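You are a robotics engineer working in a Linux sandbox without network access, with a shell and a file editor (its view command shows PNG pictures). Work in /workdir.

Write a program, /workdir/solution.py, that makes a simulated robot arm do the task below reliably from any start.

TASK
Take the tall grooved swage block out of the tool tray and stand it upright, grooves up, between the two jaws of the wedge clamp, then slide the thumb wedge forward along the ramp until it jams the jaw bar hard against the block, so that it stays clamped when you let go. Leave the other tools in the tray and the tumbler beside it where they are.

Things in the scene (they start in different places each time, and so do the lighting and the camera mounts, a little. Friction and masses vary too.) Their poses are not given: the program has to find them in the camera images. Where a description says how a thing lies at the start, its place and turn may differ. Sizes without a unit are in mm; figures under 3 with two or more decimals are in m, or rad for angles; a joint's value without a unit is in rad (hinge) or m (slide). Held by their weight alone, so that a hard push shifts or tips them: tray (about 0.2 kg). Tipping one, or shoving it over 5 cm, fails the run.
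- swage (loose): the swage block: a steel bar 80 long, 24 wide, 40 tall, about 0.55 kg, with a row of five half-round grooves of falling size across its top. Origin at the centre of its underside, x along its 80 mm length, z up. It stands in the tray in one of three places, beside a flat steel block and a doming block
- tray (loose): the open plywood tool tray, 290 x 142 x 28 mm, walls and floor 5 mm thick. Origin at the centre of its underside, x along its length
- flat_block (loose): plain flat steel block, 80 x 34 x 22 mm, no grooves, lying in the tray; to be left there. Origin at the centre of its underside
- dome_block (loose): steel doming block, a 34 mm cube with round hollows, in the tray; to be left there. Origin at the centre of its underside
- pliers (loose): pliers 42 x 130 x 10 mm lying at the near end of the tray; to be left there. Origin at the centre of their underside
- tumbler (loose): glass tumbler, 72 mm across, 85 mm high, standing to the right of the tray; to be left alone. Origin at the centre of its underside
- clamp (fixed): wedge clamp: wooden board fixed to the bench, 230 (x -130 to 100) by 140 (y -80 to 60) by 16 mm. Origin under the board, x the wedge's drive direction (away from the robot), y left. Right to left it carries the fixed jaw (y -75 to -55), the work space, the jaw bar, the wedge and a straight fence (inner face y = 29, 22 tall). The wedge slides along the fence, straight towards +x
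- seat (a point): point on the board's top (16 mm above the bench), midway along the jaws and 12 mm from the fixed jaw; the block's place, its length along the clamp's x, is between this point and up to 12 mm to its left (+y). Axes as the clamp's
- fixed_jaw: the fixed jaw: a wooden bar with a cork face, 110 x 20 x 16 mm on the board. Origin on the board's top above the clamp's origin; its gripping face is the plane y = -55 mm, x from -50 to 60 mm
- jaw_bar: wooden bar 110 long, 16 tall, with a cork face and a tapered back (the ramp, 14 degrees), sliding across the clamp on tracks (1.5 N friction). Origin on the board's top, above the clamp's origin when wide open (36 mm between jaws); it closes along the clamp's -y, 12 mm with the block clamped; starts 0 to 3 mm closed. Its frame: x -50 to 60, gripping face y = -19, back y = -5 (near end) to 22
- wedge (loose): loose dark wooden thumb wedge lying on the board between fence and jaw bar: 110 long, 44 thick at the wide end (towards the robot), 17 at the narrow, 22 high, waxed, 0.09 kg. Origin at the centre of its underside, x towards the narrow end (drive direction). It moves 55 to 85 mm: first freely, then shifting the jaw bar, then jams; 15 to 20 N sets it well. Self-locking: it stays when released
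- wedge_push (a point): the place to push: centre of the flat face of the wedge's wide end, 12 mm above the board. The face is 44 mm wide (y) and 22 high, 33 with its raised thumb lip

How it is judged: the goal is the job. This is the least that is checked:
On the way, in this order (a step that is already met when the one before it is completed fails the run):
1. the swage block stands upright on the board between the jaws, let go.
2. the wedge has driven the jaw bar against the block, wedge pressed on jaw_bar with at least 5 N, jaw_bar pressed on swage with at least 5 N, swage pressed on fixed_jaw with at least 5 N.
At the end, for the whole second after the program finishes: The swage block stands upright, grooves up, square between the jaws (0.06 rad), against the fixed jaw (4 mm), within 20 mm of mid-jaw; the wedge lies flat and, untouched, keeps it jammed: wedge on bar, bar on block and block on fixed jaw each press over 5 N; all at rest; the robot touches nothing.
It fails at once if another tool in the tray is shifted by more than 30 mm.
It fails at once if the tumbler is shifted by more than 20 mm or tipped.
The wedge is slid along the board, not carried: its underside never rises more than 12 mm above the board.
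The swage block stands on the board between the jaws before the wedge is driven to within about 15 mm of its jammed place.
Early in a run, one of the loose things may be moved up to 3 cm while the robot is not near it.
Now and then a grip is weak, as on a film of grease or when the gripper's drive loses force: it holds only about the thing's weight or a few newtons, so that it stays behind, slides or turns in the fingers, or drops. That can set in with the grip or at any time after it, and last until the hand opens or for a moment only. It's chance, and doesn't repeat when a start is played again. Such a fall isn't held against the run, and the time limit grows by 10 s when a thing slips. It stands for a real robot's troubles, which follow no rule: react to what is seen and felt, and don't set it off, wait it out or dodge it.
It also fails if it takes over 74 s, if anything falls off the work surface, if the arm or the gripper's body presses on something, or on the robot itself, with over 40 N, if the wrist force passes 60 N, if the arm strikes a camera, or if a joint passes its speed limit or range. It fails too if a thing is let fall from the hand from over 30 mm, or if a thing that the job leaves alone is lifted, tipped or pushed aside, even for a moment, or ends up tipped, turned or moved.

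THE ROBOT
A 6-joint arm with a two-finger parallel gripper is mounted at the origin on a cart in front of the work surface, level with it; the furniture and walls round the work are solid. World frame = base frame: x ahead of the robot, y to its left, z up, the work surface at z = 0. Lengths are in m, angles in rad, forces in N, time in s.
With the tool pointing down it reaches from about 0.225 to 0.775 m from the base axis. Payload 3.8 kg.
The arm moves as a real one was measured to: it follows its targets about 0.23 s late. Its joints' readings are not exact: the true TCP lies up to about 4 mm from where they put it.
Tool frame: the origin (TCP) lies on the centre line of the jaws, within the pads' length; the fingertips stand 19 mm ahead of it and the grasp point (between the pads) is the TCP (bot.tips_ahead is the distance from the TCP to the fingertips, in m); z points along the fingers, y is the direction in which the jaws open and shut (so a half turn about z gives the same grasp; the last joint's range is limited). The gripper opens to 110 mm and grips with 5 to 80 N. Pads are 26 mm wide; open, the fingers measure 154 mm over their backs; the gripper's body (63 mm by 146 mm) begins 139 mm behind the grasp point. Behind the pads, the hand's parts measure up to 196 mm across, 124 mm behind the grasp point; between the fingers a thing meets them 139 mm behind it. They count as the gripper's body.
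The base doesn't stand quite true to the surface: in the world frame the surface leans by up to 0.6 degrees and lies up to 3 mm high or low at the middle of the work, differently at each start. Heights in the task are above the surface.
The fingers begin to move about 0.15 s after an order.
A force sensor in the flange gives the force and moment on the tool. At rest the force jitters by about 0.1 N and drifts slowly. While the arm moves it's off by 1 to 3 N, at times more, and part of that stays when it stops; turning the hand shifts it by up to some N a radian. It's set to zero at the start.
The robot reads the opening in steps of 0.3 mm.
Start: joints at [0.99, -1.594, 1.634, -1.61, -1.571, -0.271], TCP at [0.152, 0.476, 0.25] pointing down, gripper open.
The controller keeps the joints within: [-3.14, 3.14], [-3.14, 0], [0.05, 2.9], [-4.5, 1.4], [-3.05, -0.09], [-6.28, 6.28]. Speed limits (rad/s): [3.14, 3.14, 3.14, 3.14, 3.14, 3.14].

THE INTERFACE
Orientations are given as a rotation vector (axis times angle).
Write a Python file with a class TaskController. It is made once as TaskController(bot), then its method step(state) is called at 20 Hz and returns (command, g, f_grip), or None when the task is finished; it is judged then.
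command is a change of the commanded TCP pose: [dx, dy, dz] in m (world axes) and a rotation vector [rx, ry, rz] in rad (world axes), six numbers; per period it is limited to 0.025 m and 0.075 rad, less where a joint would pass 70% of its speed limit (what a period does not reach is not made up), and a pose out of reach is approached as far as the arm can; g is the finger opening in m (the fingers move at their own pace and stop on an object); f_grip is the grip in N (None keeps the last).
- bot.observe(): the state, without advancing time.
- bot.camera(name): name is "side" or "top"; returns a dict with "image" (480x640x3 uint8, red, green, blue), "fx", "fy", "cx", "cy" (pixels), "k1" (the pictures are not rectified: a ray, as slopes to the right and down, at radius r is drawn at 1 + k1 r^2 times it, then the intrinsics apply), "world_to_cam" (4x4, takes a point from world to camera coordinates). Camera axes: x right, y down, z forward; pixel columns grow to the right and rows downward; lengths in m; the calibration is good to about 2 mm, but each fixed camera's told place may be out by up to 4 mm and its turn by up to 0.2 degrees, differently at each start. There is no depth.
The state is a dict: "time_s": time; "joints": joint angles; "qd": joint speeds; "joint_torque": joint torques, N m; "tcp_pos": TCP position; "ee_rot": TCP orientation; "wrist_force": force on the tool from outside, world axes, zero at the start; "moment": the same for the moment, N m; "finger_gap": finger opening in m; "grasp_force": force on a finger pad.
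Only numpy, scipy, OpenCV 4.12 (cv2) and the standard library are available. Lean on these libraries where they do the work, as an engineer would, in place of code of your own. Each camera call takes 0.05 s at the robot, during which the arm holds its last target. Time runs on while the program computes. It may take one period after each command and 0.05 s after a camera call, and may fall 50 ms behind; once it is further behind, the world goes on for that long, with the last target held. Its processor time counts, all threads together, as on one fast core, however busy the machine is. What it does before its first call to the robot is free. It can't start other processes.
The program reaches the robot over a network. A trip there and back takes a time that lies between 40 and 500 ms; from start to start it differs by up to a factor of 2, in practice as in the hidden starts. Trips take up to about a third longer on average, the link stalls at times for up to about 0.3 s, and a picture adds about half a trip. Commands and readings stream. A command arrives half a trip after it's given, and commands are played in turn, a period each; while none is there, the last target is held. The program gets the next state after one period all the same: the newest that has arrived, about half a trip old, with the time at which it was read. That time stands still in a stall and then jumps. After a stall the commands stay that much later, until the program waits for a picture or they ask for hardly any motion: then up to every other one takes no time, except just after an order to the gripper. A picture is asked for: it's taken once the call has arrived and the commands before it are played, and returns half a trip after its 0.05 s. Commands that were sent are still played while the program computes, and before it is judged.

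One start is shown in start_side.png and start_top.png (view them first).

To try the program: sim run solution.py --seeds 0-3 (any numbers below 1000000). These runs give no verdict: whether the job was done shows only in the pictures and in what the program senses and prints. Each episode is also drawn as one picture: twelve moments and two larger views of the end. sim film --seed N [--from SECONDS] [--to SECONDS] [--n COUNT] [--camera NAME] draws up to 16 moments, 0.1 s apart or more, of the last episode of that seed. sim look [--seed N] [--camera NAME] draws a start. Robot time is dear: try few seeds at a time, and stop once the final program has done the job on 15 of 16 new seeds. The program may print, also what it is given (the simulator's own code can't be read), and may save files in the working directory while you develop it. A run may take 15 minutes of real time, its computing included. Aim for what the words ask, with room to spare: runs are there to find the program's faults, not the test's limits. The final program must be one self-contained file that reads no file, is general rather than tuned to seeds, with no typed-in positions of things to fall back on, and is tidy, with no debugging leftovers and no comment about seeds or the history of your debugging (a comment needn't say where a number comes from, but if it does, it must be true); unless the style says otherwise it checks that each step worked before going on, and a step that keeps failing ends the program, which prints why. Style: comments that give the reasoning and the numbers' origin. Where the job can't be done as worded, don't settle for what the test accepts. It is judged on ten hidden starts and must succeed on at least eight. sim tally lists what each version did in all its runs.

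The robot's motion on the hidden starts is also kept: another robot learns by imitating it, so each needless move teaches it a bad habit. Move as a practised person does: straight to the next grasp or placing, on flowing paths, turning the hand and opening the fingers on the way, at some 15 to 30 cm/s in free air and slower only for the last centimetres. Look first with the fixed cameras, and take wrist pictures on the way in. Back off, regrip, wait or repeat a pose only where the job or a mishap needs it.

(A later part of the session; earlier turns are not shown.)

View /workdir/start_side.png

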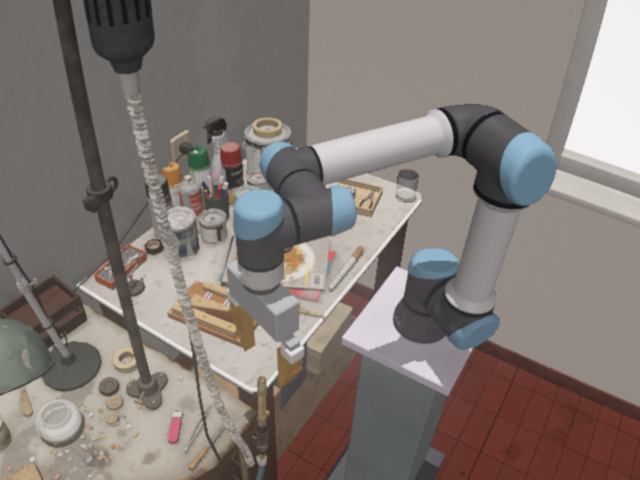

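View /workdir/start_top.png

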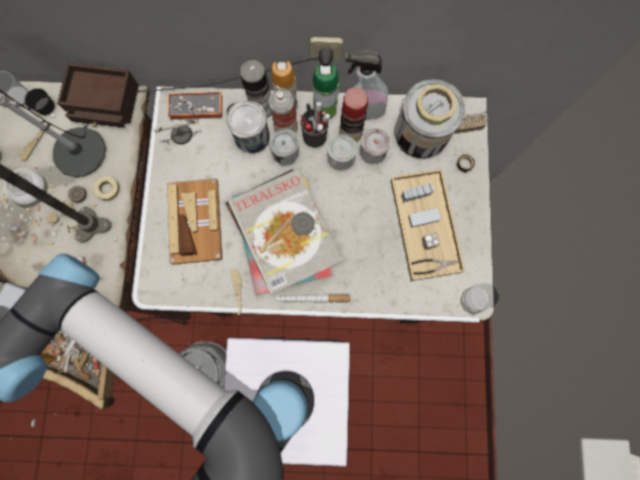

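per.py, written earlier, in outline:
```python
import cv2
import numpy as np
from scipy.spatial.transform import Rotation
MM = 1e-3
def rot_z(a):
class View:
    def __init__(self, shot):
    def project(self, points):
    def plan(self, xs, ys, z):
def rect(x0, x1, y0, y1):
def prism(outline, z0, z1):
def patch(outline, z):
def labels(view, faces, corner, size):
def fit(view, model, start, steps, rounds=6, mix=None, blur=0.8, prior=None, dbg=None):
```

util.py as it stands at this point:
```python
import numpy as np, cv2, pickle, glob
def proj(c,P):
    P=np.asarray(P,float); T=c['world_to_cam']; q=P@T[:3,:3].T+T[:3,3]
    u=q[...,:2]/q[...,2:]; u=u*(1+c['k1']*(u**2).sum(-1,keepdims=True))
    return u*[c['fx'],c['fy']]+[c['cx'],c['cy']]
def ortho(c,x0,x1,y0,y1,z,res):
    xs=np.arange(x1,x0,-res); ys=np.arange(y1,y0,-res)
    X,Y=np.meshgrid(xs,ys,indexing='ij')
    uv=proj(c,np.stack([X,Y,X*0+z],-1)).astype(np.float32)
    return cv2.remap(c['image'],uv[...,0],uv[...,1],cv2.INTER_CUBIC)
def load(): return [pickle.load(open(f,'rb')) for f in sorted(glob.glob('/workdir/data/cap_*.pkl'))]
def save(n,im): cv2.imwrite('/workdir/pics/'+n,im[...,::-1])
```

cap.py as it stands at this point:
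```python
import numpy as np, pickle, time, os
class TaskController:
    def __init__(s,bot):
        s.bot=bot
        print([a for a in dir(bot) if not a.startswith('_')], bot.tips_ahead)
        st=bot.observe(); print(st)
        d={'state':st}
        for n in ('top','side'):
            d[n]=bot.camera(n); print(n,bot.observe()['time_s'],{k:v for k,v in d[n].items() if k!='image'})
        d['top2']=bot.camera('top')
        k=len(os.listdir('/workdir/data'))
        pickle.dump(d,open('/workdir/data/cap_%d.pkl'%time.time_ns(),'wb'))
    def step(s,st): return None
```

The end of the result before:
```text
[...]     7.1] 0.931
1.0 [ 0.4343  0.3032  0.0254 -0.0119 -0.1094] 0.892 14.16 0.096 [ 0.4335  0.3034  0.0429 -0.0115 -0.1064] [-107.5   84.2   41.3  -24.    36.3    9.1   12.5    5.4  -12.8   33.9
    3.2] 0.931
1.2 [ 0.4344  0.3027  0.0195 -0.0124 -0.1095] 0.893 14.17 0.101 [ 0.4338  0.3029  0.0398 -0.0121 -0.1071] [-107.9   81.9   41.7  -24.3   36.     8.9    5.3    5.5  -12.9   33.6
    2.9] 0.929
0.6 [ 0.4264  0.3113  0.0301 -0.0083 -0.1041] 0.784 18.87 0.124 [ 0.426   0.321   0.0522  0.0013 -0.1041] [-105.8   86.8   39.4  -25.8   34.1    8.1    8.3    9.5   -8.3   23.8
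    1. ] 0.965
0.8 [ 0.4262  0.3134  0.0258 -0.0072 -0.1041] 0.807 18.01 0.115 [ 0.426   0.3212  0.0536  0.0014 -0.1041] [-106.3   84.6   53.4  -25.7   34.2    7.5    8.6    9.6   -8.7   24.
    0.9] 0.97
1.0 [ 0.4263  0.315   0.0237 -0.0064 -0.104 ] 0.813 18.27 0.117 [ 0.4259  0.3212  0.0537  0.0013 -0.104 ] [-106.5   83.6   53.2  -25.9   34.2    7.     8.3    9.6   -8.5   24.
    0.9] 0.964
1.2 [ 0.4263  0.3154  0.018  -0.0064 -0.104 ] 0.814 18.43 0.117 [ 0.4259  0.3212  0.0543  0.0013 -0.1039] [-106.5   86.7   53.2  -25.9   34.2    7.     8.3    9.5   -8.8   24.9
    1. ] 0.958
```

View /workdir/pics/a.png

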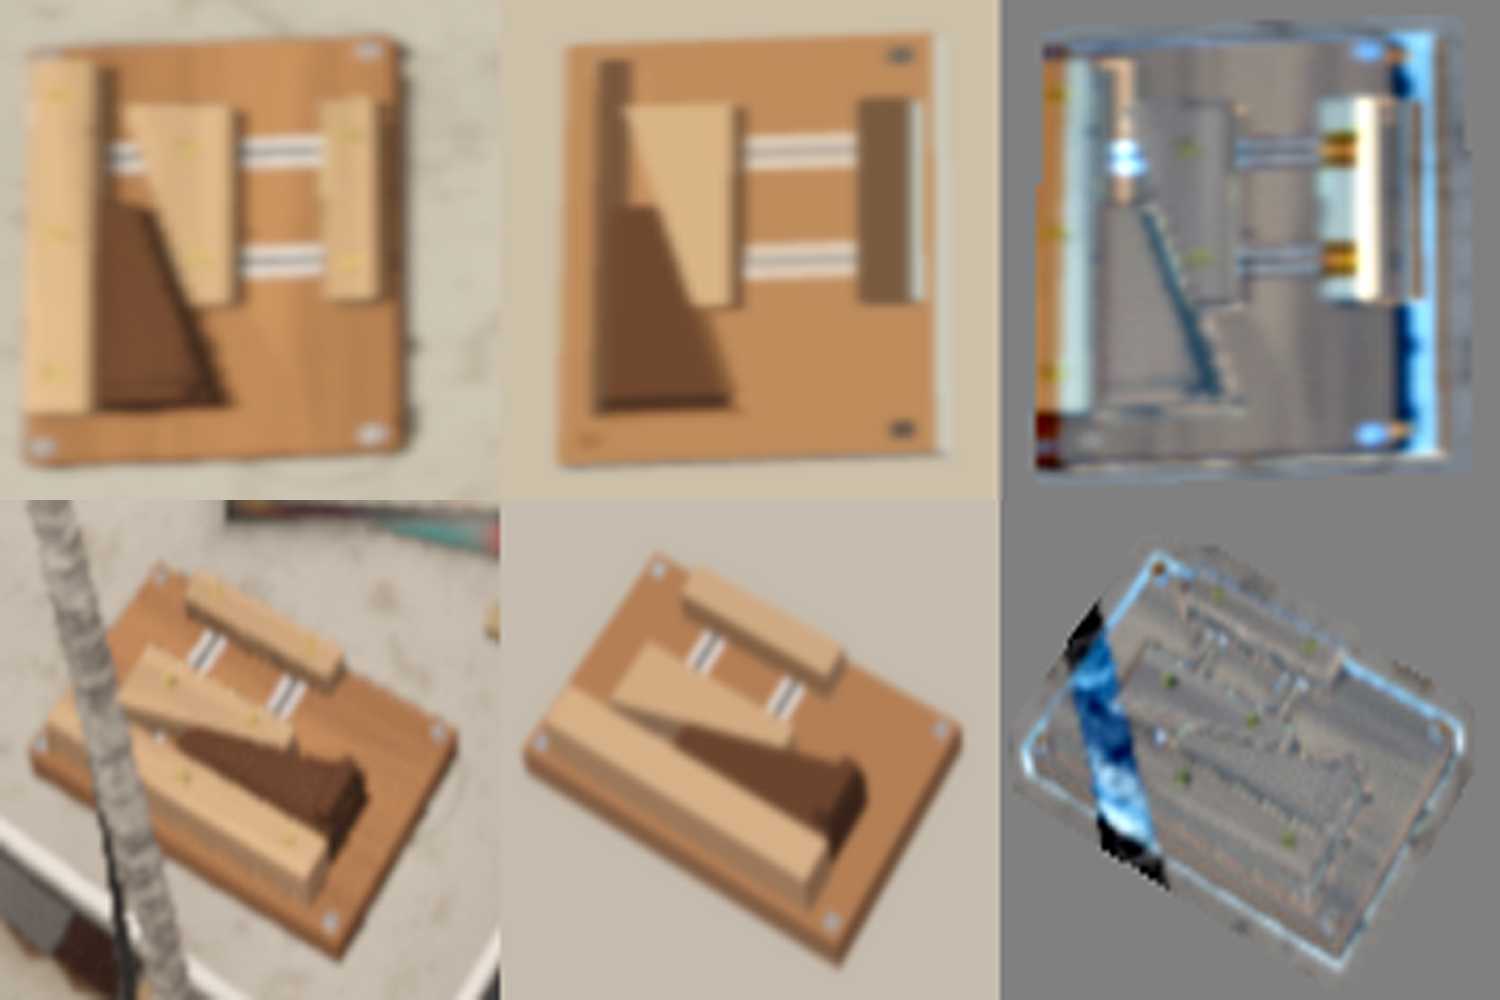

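```bash
cd /workdir; cat >> per.py <<'E'

def woodiness(img):
    return (img[...,0]+img[...,1]-2*img[...,2])/(img.sum(-1)+15)
def redness(img):
    return (img[...,0]-img[...,2])/(img.sum(-1)+15)

def best_rectangle(field, cell, length, width, yaws, band=0.012):
    r=int(np.hypot(length,width)/2/cell+band/cell+2)
    u,v=np.mgrid[-r:r+1,-r:r+1]*cell
    padded=cv2.copyMakeBorder(field.astype(np.float32),r,r,r,r,cv2.BORDER_CONSTANT,value=0)
    best=(-9,)
    for a in yaws:
        d=np.maximum(abs(u*np.cos(a)+v*np.sin(a))-length/2,abs(v*np.cos(a)-u*np.sin(a))-width/2)
        inside=np.clip(.5-d/cell,0,1); ring=np.clip(.5-(d-band)/cell,0,1)-inside
        t=inside/inside.sum()-ring/ring.sum()
        _,s,_,(j,i)=cv2.minMaxLoc(cv2.matchTemplate(padded,t.astype(np.float32),cv2.TM_CCORR))
        best=max(best,(s,i,j,a))
    return best
E
cat > t2.py <<'E'
from per import *
from util import *
import time
D=load()
log,P=pickle.load(open('data/ex.pkl','rb'))
def tri(a,b):
    from scipy.optimize import least_squares
    v1,v2=View(P[4][1]),View(P[2][2])
    r=least_squares(lambda p:np.r_[View(P[2][1]).project(p)-a,v2.project(p)-b],[.4,0,0]); return r.x.round(3),r.fun.round(1)
print('puck',tri([305,231],[283.5,251]))
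print('mag corner',tri([228.5,210],[226,288]))
print('tin top',tri([434,102],[265,135]))
xs=np.arange(.2,.72,.002); ys=np.arange(-.6,.46,.002)
L=[]
for d in D:
    pl=View(d['top']).plan(xs,ys,.02)
    w=woodiness(pl); r=redness(pl)
    L.append(np.hstack([(w-np.median(w))*600+40,(r-np.median(r))*900+40])[::-1,::-1])
    print(np.median(w),np.median(r))
cv2.imwrite('pics/a.png',np.hstack([np.vstack(L[:4]),np.vstack(L[4:])]).clip(0,255).astype(np.uint8))
E
python3 t2.py
```

View /workdir/pics/a.png

```text
puck (array([ 0.461, -0.027,  0.02 ]), array([ 0.2,  0.5, -0.6, -0.1]))
mag corner (array([0.52 , 0.182, 0.013]), array([ 0.6,  1.3, -1.4, -0.4]))
tin top (array([ 0.755, -0.358,  0.174]), array([ 0.7,  1.6, -2.3, -0.7]))
0.08778526 0.05270458
0.11266181 0.067230895
0.072029576 0.04439912
0.08297316 0.04990925
0.09139079 0.05498767
0.07842736 0.046575014
0.06632191 0.040736634
0.07786863 0.046988893
```

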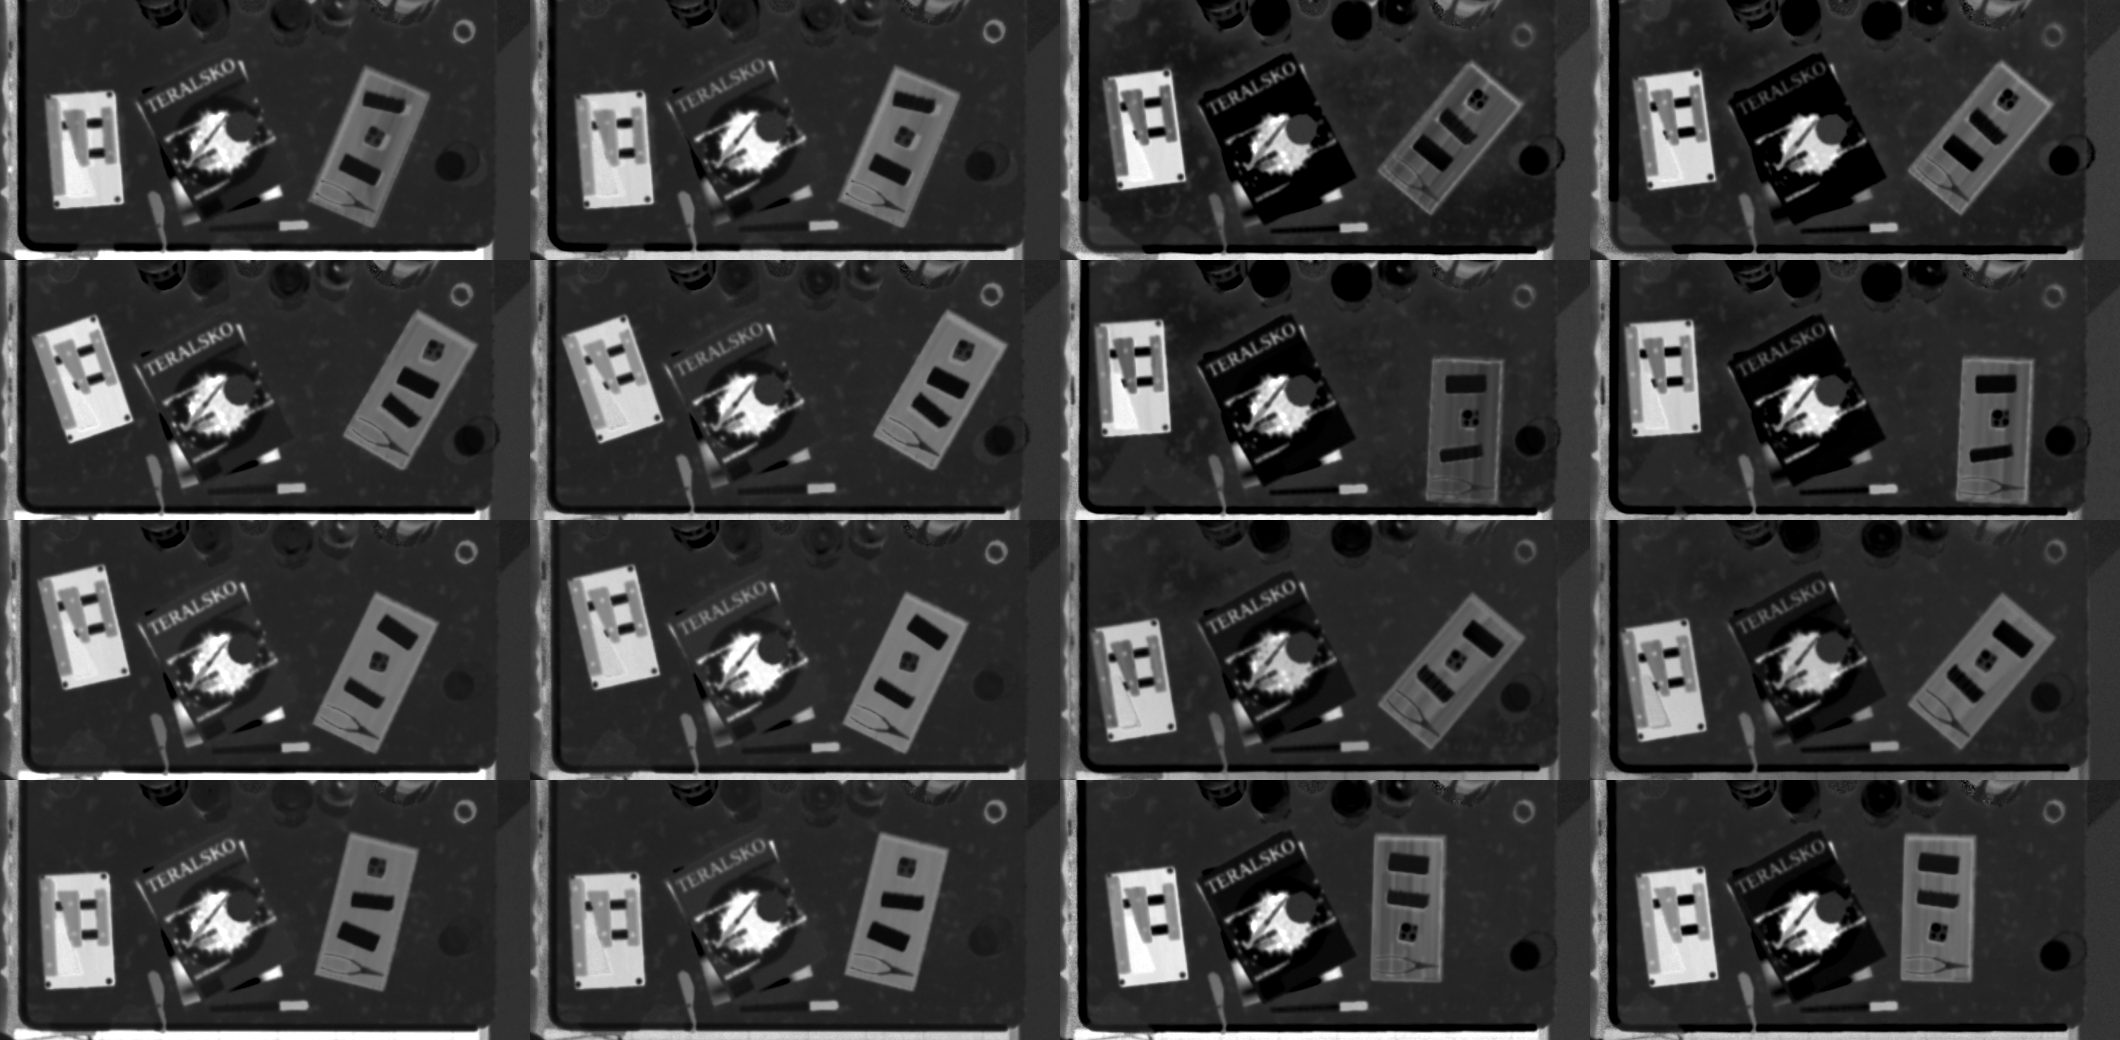

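```bash
cd /workdir; sed -i '/print/d' cap.py; python3 - <<'E'
s=open('/workdir/cap.py').read()
s=s.replace("        d={'state':st}","        d={}").replace("        for n in ('top','side'):\n","        for n in ('top','side'): d[n]=bot.camera(n)\n").replace("        d['top2']=bot.camera('top')\n","")
open('/workdir/cap.py','w').write(s)
E
sim run cap.py --seeds 8-31 | tail -1
cat > vision.py <<'E'
import cv2
import numpy as np
from scipy.interpolate import BSpline
from scipy.spatial.transform import Rotation

cv2.setNumThreads(1)

MM = 1e-3
UP = np.array([0.0, 0.0, 1.0])

# Sizes from the task sheet.
SWAGE = np.array([80, 24, 40]) * MM
TRAY_FLOOR = 5 * MM
BOARD_TOP = 16 * MM


# ---------------------------------------------------------------- geometry

def rot_z(angle):
    return Rotation.from_rotvec(angle * UP).as_matrix()


def heading(angle):
    return np.array([np.cos(angle), np.sin(angle), 0.0])


def wrap(angle, period=np.pi):
    return (angle + period / 2) % period - period / 2


def rect(x0, x1, y0, y1):
    return [(x0, y0), (x1, y0), (x1, y1), (x0, y1)]


def prism(outline, z0, z1):
    """Four walls and the top of a prism, from an anticlockwise outline in mm."""
    low, high = np.c_[outline, [z0] * 4], np.c_[outline, [z1] * 4]
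    ahead = [1, 2, 3, 0]
    return np.concatenate([np.stack([low, low[ahead], high[ahead], high], 1), [high]]) * MM


def patch(outline, z):
    return np.c_[outline, [z] * 4][None] * MM


# The board, fixed jaw, jaw bar and wedge are from the task sheet; the tracks,
# screws, thumb lip and the fence's length and thickness were measured in pictures.
BOARD = np.concatenate(
    [prism(rect(-130, 100, -80, 60), 0, 16)]
    + [patch(rect(x - h, x + h, -55, 29), 16) for x in (-25, 35) for h in (8, 2)]
    + [patch(rect(x - 4, x + 4, y - 4, y + 4), 17) for x in (-121, 91) for y in (-71, 51)])
FENCE = prism(rect(-105, 85, 29, 53), 16, 38)
FIXED_JAW = prism(rect(-50, 60, -75, -55), 16, 32)
JAW_BAR = prism([(-50, -19), (60, -19), (60, 22), (-50, -5)], 16, 32)
WEDGE = np.concatenate([prism([(0, -15), (110, 12), (110, 29), (0, 29)], 16, 38),
                        prism(rect(0, 10, -10, 24), 38, 49)])


def clamp_faces(pose, eye):
    """The clamp's faces, far to near. pose: x, y, yaw, bar's closing, x and y shift of the wedge."""
    x, y, yaw, closing, wedge_x, wedge_y = pose
    turn = rot_z(yaw)
    parts = [FENCE, WEDGE + [wedge_x, wedge_y, 0], JAW_BAR - [0, closing, 0], FIXED_JAW]
    if (eye - [x, y, 0]) @ turn[:, 1] > 0:
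        parts.reverse()
    return np.concatenate([BOARD] + parts) @ turn.T + [x, y, 0]


def box_faces(x, y, yaw, size, floor):
    length, width, height = np.asarray(size) / MM
    box = prism(rect(-length / 2, length / 2, -width / 2, width / 2), 0, height)
    return box @ rot_z(yaw).T + [x, y, floor]


# ------------------------------------------------------------------ vision

class View:
    """One picture with its calibration."""

    def __init__(self, shot):
        self.image = shot["image"].astype(np.float32)
        self.rot, self.shift = shot["world_to_cam"][:3, :3], shot["world_to_cam"][:3, 3]
        self.eye = -self.rot.T @ self.shift
        self.focal = np.array([shot["fx"], shot["fy"]])
        self.centre = np.array([shot["cx"], shot["cy"]])
        self.k1 = shot["k1"]

    def project(self, points):
        q = points @ self.rot.T + self.shift
        slope = q[..., :2] / q[..., 2:]
        return slope * (1 + self.k1 * (slope**2).sum(-1, keepdims=True)) * self.focal + self.centre

    def sample(self, points):
        """Colours seen at a 2-D array of world points."""
        return cv2.remap(self.image, self.project(points).astype(np.float32), None, cv2.INTER_LINEAR)


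def grid(centre, yaw, length, width, cell):
    """A level grid of world points; rows run along the heading."""
    u, v = np.meshgrid(np.arange(-length / 2, length / 2 + cell / 2, cell),
                       np.arange(-width / 2, width / 2 + cell / 2, cell), indexing="ij")
    return np.stack([u, v, 0 * u], -1) @ rot_z(yaw).T + centre


def woodiness(colours):
    """Yellow against blue, free of brightness: high on wood, low on steel, blind to shadows."""
    return (colours[..., 0] + colours[..., 1] - 2 * colours[..., 2]) / (colours.sum(-1) + 15)


def rectangle_scores(field, cell, length, width, yaw, band):
    """At each cell, the field's mean inside a rectangle less its mean in a band around it."""
    reach = int((np.hypot(length, width) / 2 + band) / cell) + 2
    u, v = np.mgrid[-reach:reach + 1, -reach:reach + 1] * cell
    c, s = np.cos(yaw), np.sin(yaw)
    outside = np.maximum(abs(u * c + v * s) - length / 2, abs(v * c - u * s) - width / 2)
    inner = np.clip(0.5 - outside / cell, 0, 1)
    ring = np.clip(0.5 - (outside - band) / cell, 0, 1) - inner
    kernel = inner / inner.sum() - ring / ring.sum()
    return cv2.filter2D(field.astype(np.float32), -1, kernel.astype(np.float32), borderType=cv2.BORDER_CONSTANT)


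def best_rectangle(field, points, length, width, yaws, band=0.012):
    """The rectangle that stands out best in a field sampled on a grid: (score, centre, yaw)."""
    row = points[1, 0] - points[0, 0]
    cell, grid_yaw = np.linalg.norm(row), np.arctan2(row[1], row[0])
    found = []
    for yaw in yaws:
        _, score, _, (j, i) = cv2.minMaxLoc(rectangle_scores(field, cell, length, width, yaw - grid_yaw, band))
        found.append((score, points[i, j], yaw))
    return max(found, key=lambda f: f[0])


FINE = 4  # models are drawn at 4 x 4 samples a pixel, which resolves about 0.3 mm


def fit(view, model, start, steps, rounds=6, shadowed=None):
    """Fit a model's pose by drawing its faces and comparing them with the picture.

    Each face's colour is solved for by least squares, so the lighting need not be known, and
    Cauchy weights discount whatever hides the model. `steps` are the finite differences for the
    pose's numbers. `shadowed` is a background colour whose brightness is played down, so that a
    cast shadow does not pass for a face. Returns the pose and the share of variance explained.
    """
    pose, steps = np.array(start, float), np.array(steps, float)
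    outline = view.project(model(pose))
    count = len(outline) + 1
    corner = np.floor(outline.min((0, 1))).astype(int) - 7
    width, height = np.ceil(outline.max((0, 1))).astype(int) + 8 - corner
    seen = cv2.getRectSubPix(view.image, (width, height), tuple(corner + [(width - 1) / 2, (height - 1) / 2]))
    seen = seen.reshape(-1, 3)
    if shadowed is not None:
        along = (shadowed / np.linalg.norm(shadowed)).astype(np.float32)
        seen = seen - 0.8 * np.outer(seen @ along, along)
    pixel = np.arange(height * FINE)[:, None] // FINE * width + np.arange(width * FINE) // FINE

    def labels(at):
        uv = view.project(model(at))
        a, b = uv[:, 2] - uv[:, 0], uv[:, 3] - uv[:, 1]
        vertices = np.round(((uv - corner + 0.5) * FINE - 0.5) * 16).astype(np.int32)
        canvas = np.zeros((height * FINE, width * FINE), np.uint8)
        for face in np.flatnonzero(a[:, 0] * b[:, 1] < a[:, 1] * b[:, 0]):
            cv2.fillConvexPoly(canvas, vertices[face], int(face) + 1, cv2.LINE_8, 4)
        return canvas

    def blur(picture):
        return cv2.GaussianBlur(picture, (5, 5), 0.8).reshape(len(seen), -1)

    def draw(at, colours):
        return blur(cv2.resize(colours.take(labels(at), 0), (width, height), interpolation=cv2.INTER_AREA))

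    weight = np.ones(len(seen), np.float32)
    for _ in range(rounds):
        cover = np.bincount((pixel * count + labels(pose)).ravel(), minlength=len(seen) * count)
        cover = cover.reshape(height, width, count).astype(np.float32) / FINE**2
        near = cv2.dilate((cover[..., 0] < 0.9).astype(np.uint8), np.ones((7, 7), np.uint8)).ravel()
        cover = blur(cover)
        for _ in range(2):
            mean = np.average(seen, 0, weight * near)
            weighted = cover.T * (weight * near)
            colours = np.linalg.solve(weighted @ cover + 0.02 * np.eye(count), weighted @ seen + 0.02 * mean)
            colours = colours.astype(np.float32)
            miss = seen - cover @ colours
            error = (miss**2).sum(1)
            weight = 1 / (1 + error / (8 * np.median(error[near > 0]) + 1e-3))
        root = np.sqrt(weight * near)[:, None]
        slopes = np.stack([((draw(pose + d, colours) - draw(pose - d, colours)) * root).ravel() / 2
                           for d in np.diag(steps)], 1)
        move = np.linalg.lstsq(slopes, (miss * root).ravel(), rcond=0.02)[0]
        pose += np.clip(1.3 * move, -3, 3) * steps
    spread = ((seen - mean) ** 2).sum(1)
    if DBG is not None: DBG.append(np.hstack([x.reshape(height,width,3) for x in (seen,cover@colours,128+2*miss*near[:,None])]))
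    return pose, 1 - (error @ (weight * near)) / (spread @ (weight * near))

DBG=None
BENCH = grid([0.46, -0.07, 0.02], 0.0, 0.48, 1.02, 0.006)  # the part of the bench within reach
CLAMP_STEPS = [MM, MM, 0.01, MM, MM, MM]


def bench_wood(view):
    wood = woodiness(view.sample(BENCH))
    return wood - np.median(wood)


def find_wedge(view, x, y, yaw):
    """Clamp x of the wedge's wide end: the dark stretch beside the fence."""
    lane = grid(np.array([x, y, 0.038]) + rot_z(yaw) @ [-0.03, 0.018, 0], yaw, 0.26, 0.006, 0.002)
    light = view.sample(lane).mean((1, 2))
    return -0.16 + 0.002 * np.argmin(np.convolve(light, np.ones(55), "valid"))


def fit_clamp(view, start, rounds=6):
    return fit(view, lambda pose: clamp_faces(pose, view.eye), start, CLAMP_STEPS, rounds)


def find_clamp(view):
    _, centre, yaw = best_rectangle(np.clip(bench_wood(view), 0, 0.25), BENCH, 0.23, 0.14,
                                    np.radians(np.arange(-60, 61, 5)))
    around = grid(centre, 0.0, 0.3, 0.3, 0.003)
    _, centre, yaw = best_rectangle(np.clip(woodiness(view.sample(around)), 0, 0.3), around, 0.233, 0.144,
                                    yaw + np.radians(np.arange(-4, 5, 2)))
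    x, y, _ = centre + rot_z(yaw) @ [0.015, 0.010, 0]  # from the board's middle to the clamp's origin
    return fit_clamp(view, [x, y, yaw, 1.5 * MM, find_wedge(view, x, y, yaw), 0])


def find_tray(view):
    wood = bench_wood(view)
    pale = np.where(wood < 0.27, np.clip(wood, 0, 0.06), 0)  # plywood is paler than the clamp's board
    _, centre, yaw = best_rectangle(pale, BENCH, 0.29, 0.142, np.radians(np.arange(-90, 90, 5)))
    return centre, yaw


def groove_contrast(view, x, y, yaw, top):
    """Ripple of the brightness along a bar's top, as a share of its mean."""
    light = view.sample(grid([x, y, top], yaw, 0.064, 0.010, 0.002)).mean((1, 2))
    return np.median(abs(light[3:] - light[:-3])) / light.mean()


def find_swage(view):
    centre, tray_yaw = find_tray(view)
    floor = grid(centre + 0.005 * UP, tray_yaw, 0.28, 0.126, 0.003)
    colours = view.sample(floor)
    wood = np.median(colours, (0, 1))
    steel = woodiness(wood) - woodiness(colours)
    bars = []
    for _ in range(2):
        score, at, yaw = best_rectangle(steel, floor, 0.082, 0.034, tray_yaw + np.radians(np.arange(0, 180, 7.5)), 0.009)
        offset = (floor - at) @ rot_z(yaw)
        steel[(abs(offset[..., 0]) < 0.046) & (abs(offset[..., 1]) < 0.023)] = 0
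        pose, quality = fit(view, lambda p: box_faces(*p, SWAGE, TRAY_FLOOR), [*at[:2], yaw], [MM, MM, 0.02], 5, wood)
        p2, q2 = fit(view, lambda p: box_faces(*p, (.08,.034,.022), TRAY_FLOOR), [*at[:2], yaw], [MM, MM, 0.02], 5, wood)
        bars.append((groove_contrast(view, *pose, 0.043), pose, quality, q2, score))
    return centre, tray_yaw, bars
E
cat > t2.py <<'E'
import vision as V
from vision import *
from util import *
import time
np.set_printoptions(suppress=True,linewidth=200)
L=[]
for k,d in enumerate(load()):
    v=View(d['top']); t=time.time(); p,q=find_clamp(v); t1=time.time(); c,a,b=find_swage(v); t2=time.time()
    b.sort(key=lambda x:-x[0])
    print(k,(p*1000).round(1),round(q,3),'|',c[:2].round(2),round(a,2),[np.round([x[0],*x[2:]],3) for x in b],b[0][1].round(3),round(t1-t,2),round(t2-t1,2))
    im=cv2.resize(d['top']['image'],None,fx=2,fy=2,interpolation=cv2.INTER_CUBIC)
    for f in list(clamp_faces(p,v.eye)[[4,17,22,27,32,37]])+[box_faces(*b[0][1],SWAGE,.005)[4]]:
        cv2.polylines(im,[((v.project(f)*2+.5)*16).astype(np.int32)],True,(255,0,0),1,cv2.LINE_AA,4)
    L.append(np.hstack([im[300:620,270:490],im[300:620,690:930]]))
save('a.png',np.vstack([np.hstack(L[i:i+4]) for i in range(8,32,4)]))
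E
OMP_NUM_THREADS=1 python3 t2.py
```

View /workdir/pics/a.png

```text
24 run
0 [ 435.1  302.4   78.6    1.7 -107.9    0.8] 0.969 | [ 0.42 -0.28] -0.44 [array([0.082, 0.86 , 0.764, 0.119]), array([0.001, 0.939, 0.966, 0.129])] [ 0.51  -0.307  1.36 ] 0.12 0.1
1 [ 494.   309.7  335.1    0.7 -118.3   -1.3] 0.986 | [ 0.46 -0.36] -0.52 [array([0.032, 0.964, 0.941, 0.142]), array([0.001, 0.971, 0.99 , 0.14 ])] [ 0.414 -0.34   0.881] 0.12 0.11
2 [ 519.2  306.1  227.3   -0.5 -118.    -1.1] 0.984 | [ 0.41 -0.29] -0.44 [array([0.016, 0.975, 0.927, 0.134]), array([0.001, 0.978, 0.988, 0.144])] [ 0.369 -0.266  1.032] 0.11 0.11
3 [ 433.4  316.9   49.     1.9 -104.2    0.1] 0.979 | [ 0.45 -0.27] -0.26 [array([0.028, 0.967, 0.922, 0.136]), array([0.002, 0.982, 0.991, 0.141])] [ 0.473 -0.283  1.457] 0.1 0.1
4 [ 475.2  303.9  133.1   -0.2 -118.6   -0.8] 0.98 | [ 0.44 -0.32] -0.7 [array([0.03 , 0.93 , 0.865, 0.118]), array([0.002, 0.943, 0.966, 0.13 ])] [ 0.461 -0.333  0.81 ] 0.1 0.11
5 [ 499.1  326.8   66.9    1.4 -119.2   -1. ] 0.98 | [ 0.38 -0.35] -0.09 [array([0.047, 0.946, 0.822, 0.093]), array([0.001, 0.955, 0.979, 0.112])] [ 0.33  -0.34   1.709] 0.1 0.1
6 [ 413.3  326.9  164.1    2.7 -112.8   -0.6] 0.986 | [0.38 0.31] 0.17 [array([0.014, 0.109, 0.051, 0.105]), array([0.005, 0.091, 0.031, 0.092])] [0.26  0.304 1.754] 0.1 0.11
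7 [ 440.5  298.2  121.1    0.3 -106.6   -0.6] 0.981 | [ 0.46 -0.24] 0.0 [array([0.051, 0.894, 0.803, 0.109]), array([0.001, 0.883, 0.944, 0.12 ])] [ 0.477 -0.234  1.438] 0.1 0.1
8 [ 529.1  302.8   94.9    1.1 -125.4   -1.3] 0.984 | [0.53 0.29] 0.09 [array([0.004, 0.218, 0.895, 0.108]), array([0.003, 0.483, 0.869, 0.084])] [0.649 0.328 1.827] 0.1 0.1
9 [ 456.   299.4   67.5    0.4 -108.     1.1] 0.943 | [ 0.41 -0.24] 0.35 [array([0.037, 0.931, 0.85 , 0.147]), array([0.002, 0.884, 0.978, 0.152])] [ 0.488 -0.215  1.933] 0.1 0.1
10 [ 541.8  286.   283.6    2.  -109.3   -0.8] 0.978 | [ 0.47 -0.26] -0.17 [array([0.022, 0.914, 0.866, 0.113]), array([0.002, 0.938, 0.971, 0.112])] [ 0.485 -0.271  1.309] 0.1 0.1
11 [ 459.   301.   281.1    2.4 -118.3   -1.6] 0.984 | [ 0.43 -0.33] -0.17 [array([0.043, 0.915, 0.799, 0.115]), array([0.   , 0.953, 0.978, 0.141])] [ 0.448 -0.326  1.329] 0.12 0.1
12 [ 487.9  319.5  104.2    0.2 -123.1   -0.4] 0.987 | [ 0.42 -0.34] -0.26 [array([0.035, 0.91 , 0.816, 0.131]), array([0.001, 0.925, 0.965, 0.126])] [ 0.374 -0.331  1.318] 0.1 0.1
13 [ 536.7  303.5  315.1    1.7 -116.    -0.7] 0.986 | [ 0.42 -0.33] -0.44 [array([0.059, 0.956, 0.892, 0.131]), array([0.002, 0.982, 0.99 , 0.131])] [ 0.377 -0.315  1.01 ] 0.12 0.11
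14 [ 515.6  328.7  129.3    0.1 -106.    -1.1] 0.983 | [0.5  0.31] 0.09 [array([0.004, 0.164, 0.109, 0.164]), array([0.004, 0.712, 0.599, 0.135])] [0.36  0.273 1.698] 0.1 0.1
15 [ 473.2  324.2   63.4    1.7 -125.5   -1.1] 0.983 | [0.44 0.31] 0.09 [array([0.013, 0.107, 0.125, 0.093]), array([0.002, 0.169, 0.182, 0.103])] [0.33  0.244 2.274] 0.1 0.11
16 [ 457.9  288.9  155.6    1.9 -131.5   -2.1] 0.98 | [ 0.46 -0.29] 0.09 [array([0.044, 0.928, 0.854, 0.112]), array([0.001, 0.94 , 0.979, 0.114])] [ 0.549 -0.28   1.676] 0.1 0.1
17 [ 497.   318.3   71.4    0.9 -110.4   -1.1] 0.98 | [0.46 0.3 ] 0.09 [array([0.01 , 0.028, 0.116, 0.095]), array([0.007, 0.132, 0.1  , 0.108])] [0.341 0.258 2.618] 0.1 0.1
18 [ 444.4  301.3   76.6    2.2 -112.    -0.4] 0.97 | [ 0.44 -0.29] -0.17 [array([0.036, 0.97 , 0.932, 0.143]), array([0.001, 0.982, 0.991, 0.149])] [ 0.455 -0.29   1.48 ] 0.09 0.1
19 [ 495.5  311.6  160.7    0.5 -119.9   -1.7] 0.981 | [0.47 0.3 ] 0.17 [array([0.006, 0.73 , 0.564, 0.105]), array([0.004, 0.072, 0.058, 0.15 ])] [0.598 0.301 1.747] 0.11 0.1
20 [ 515.1  319.6  208.2    0.7 -126.1   -1.6] 0.96 | [ 0.44 -0.27] -0.09 [array([0.189, 0.788, 0.77 , 0.141]), array([0.001, 0.88 , 0.953, 0.143])] [ 0.457 -0.278  1.603] 0.11 0.1
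21 [ 507.4  335.4   76.4    1.2 -104.3   -1.1] 0.98 | [0.47 0.32] 0.09 [array([0.009, 0.779, 0.688, 0.092]), array([0.002, 0.159, 0.078, 0.108])] [0.358 0.344 2.363] 0.09 0.1
22 [ 461.1  302.4  242.3    0.6 -104.7   -0.5] 0.985 | [ 0.45 -0.37] -0.52 [array([0.038, 0.896, 0.77 , 0.103]), array([0.   , 0.956, 0.976, 0.114])] [ 0.531 -0.421  1.505] 0.11 0.1
23 [ 480.1  315.6   85.3    1.2 -109.2   -0.7] 0.877 | [ 0.36 -0.34] 0.09 [array([0.052, 0.283, 0.303, 0.069]), array([0.001, 0.924, 0.963, 0.159])] [ 0.368 -0.333  1.734] 0.09 0.1
24 [ 455.8  324.8  205.2    1.5 -116.6   -1.5] 0.985 | [ 0.43 -0.33] -0.52 [array([0.052, 0.922, 0.879, 0.139]), array([0.   , 0.962, 0.982, 0.137])] [ 0.444 -0.341  0.882] 0.11 0.11
25 [ 544.2  285.3  161.5    0.2 -126.7   -1.5] 0.95 | [0.51 0.27] 0.17 [array([0.062, 0.056, 0.057, 0.079]), array([0.004, 0.256, 0.18 , 0.092])] [0.392 0.283 2.71 ] 0.11 0.1
26 [ 479.6  314.8  259.1    1.7 -114.2   -1.9] 0.973 | [ 0.47 -0.32] -0.17 [array([0.037, 0.967, 0.928, 0.128]), array([0.001, 0.986, 0.993, 0.135])] [ 0.484 -0.321  1.368] 0.11 0.1
27 [ 421.6  313.6  147.7    2.4 -108.9   -1.3] 0.985 | [ 0.44 -0.3 ] -0.52 [array([0.045, 0.953, 0.889, 0.143]), array([0.001, 0.968, 0.988, 0.139])] [ 0.395 -0.282  1.145] 0.1 0.11
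28 [ 462.3  322.7   65.    -0.1 -121.4   -0.5] 0.984 | [ 0.41 -0.23] 0.26 [array([0.039, 0.931, 0.869, 0.136]), array([0.001, 0.944, 0.975, 0.137])] [ 0.421 -0.221  1.693] 0.1 0.1
29 [ 435.8  293.   133.1   -0.1 -128.5   -1. ] 0.979 | [ 0.48 -0.35] 0.26 [array([0.052, 0.958, 0.846, 0.118]), array([0.002, 0.924, 0.966, 0.142])] [ 0.433 -0.362  1.95 ] 0.1 0.1
30 [ 489.8  285.9  229.9    2.9 -105.9   -3.2] 0.959 | [0.46 0.27] 0.26 [array([0.013, 0.052, 0.067, 0.117]), array([0.01 , 0.062, 0.037, 0.093])] [0.347 0.209 1.701] 0.1 0.1
31 [ 544.9  280.2  194.5    2.  -135.5   -2.9] 0.983 | [ 0.39 -0.3 ] -0.52 [array([0.017, 0.903, 0.844, 0.134]), array([0.   , 0.922, 0.979, 0.139])] [ 0.381 -0.296  0.902] 0.11 0.11
```

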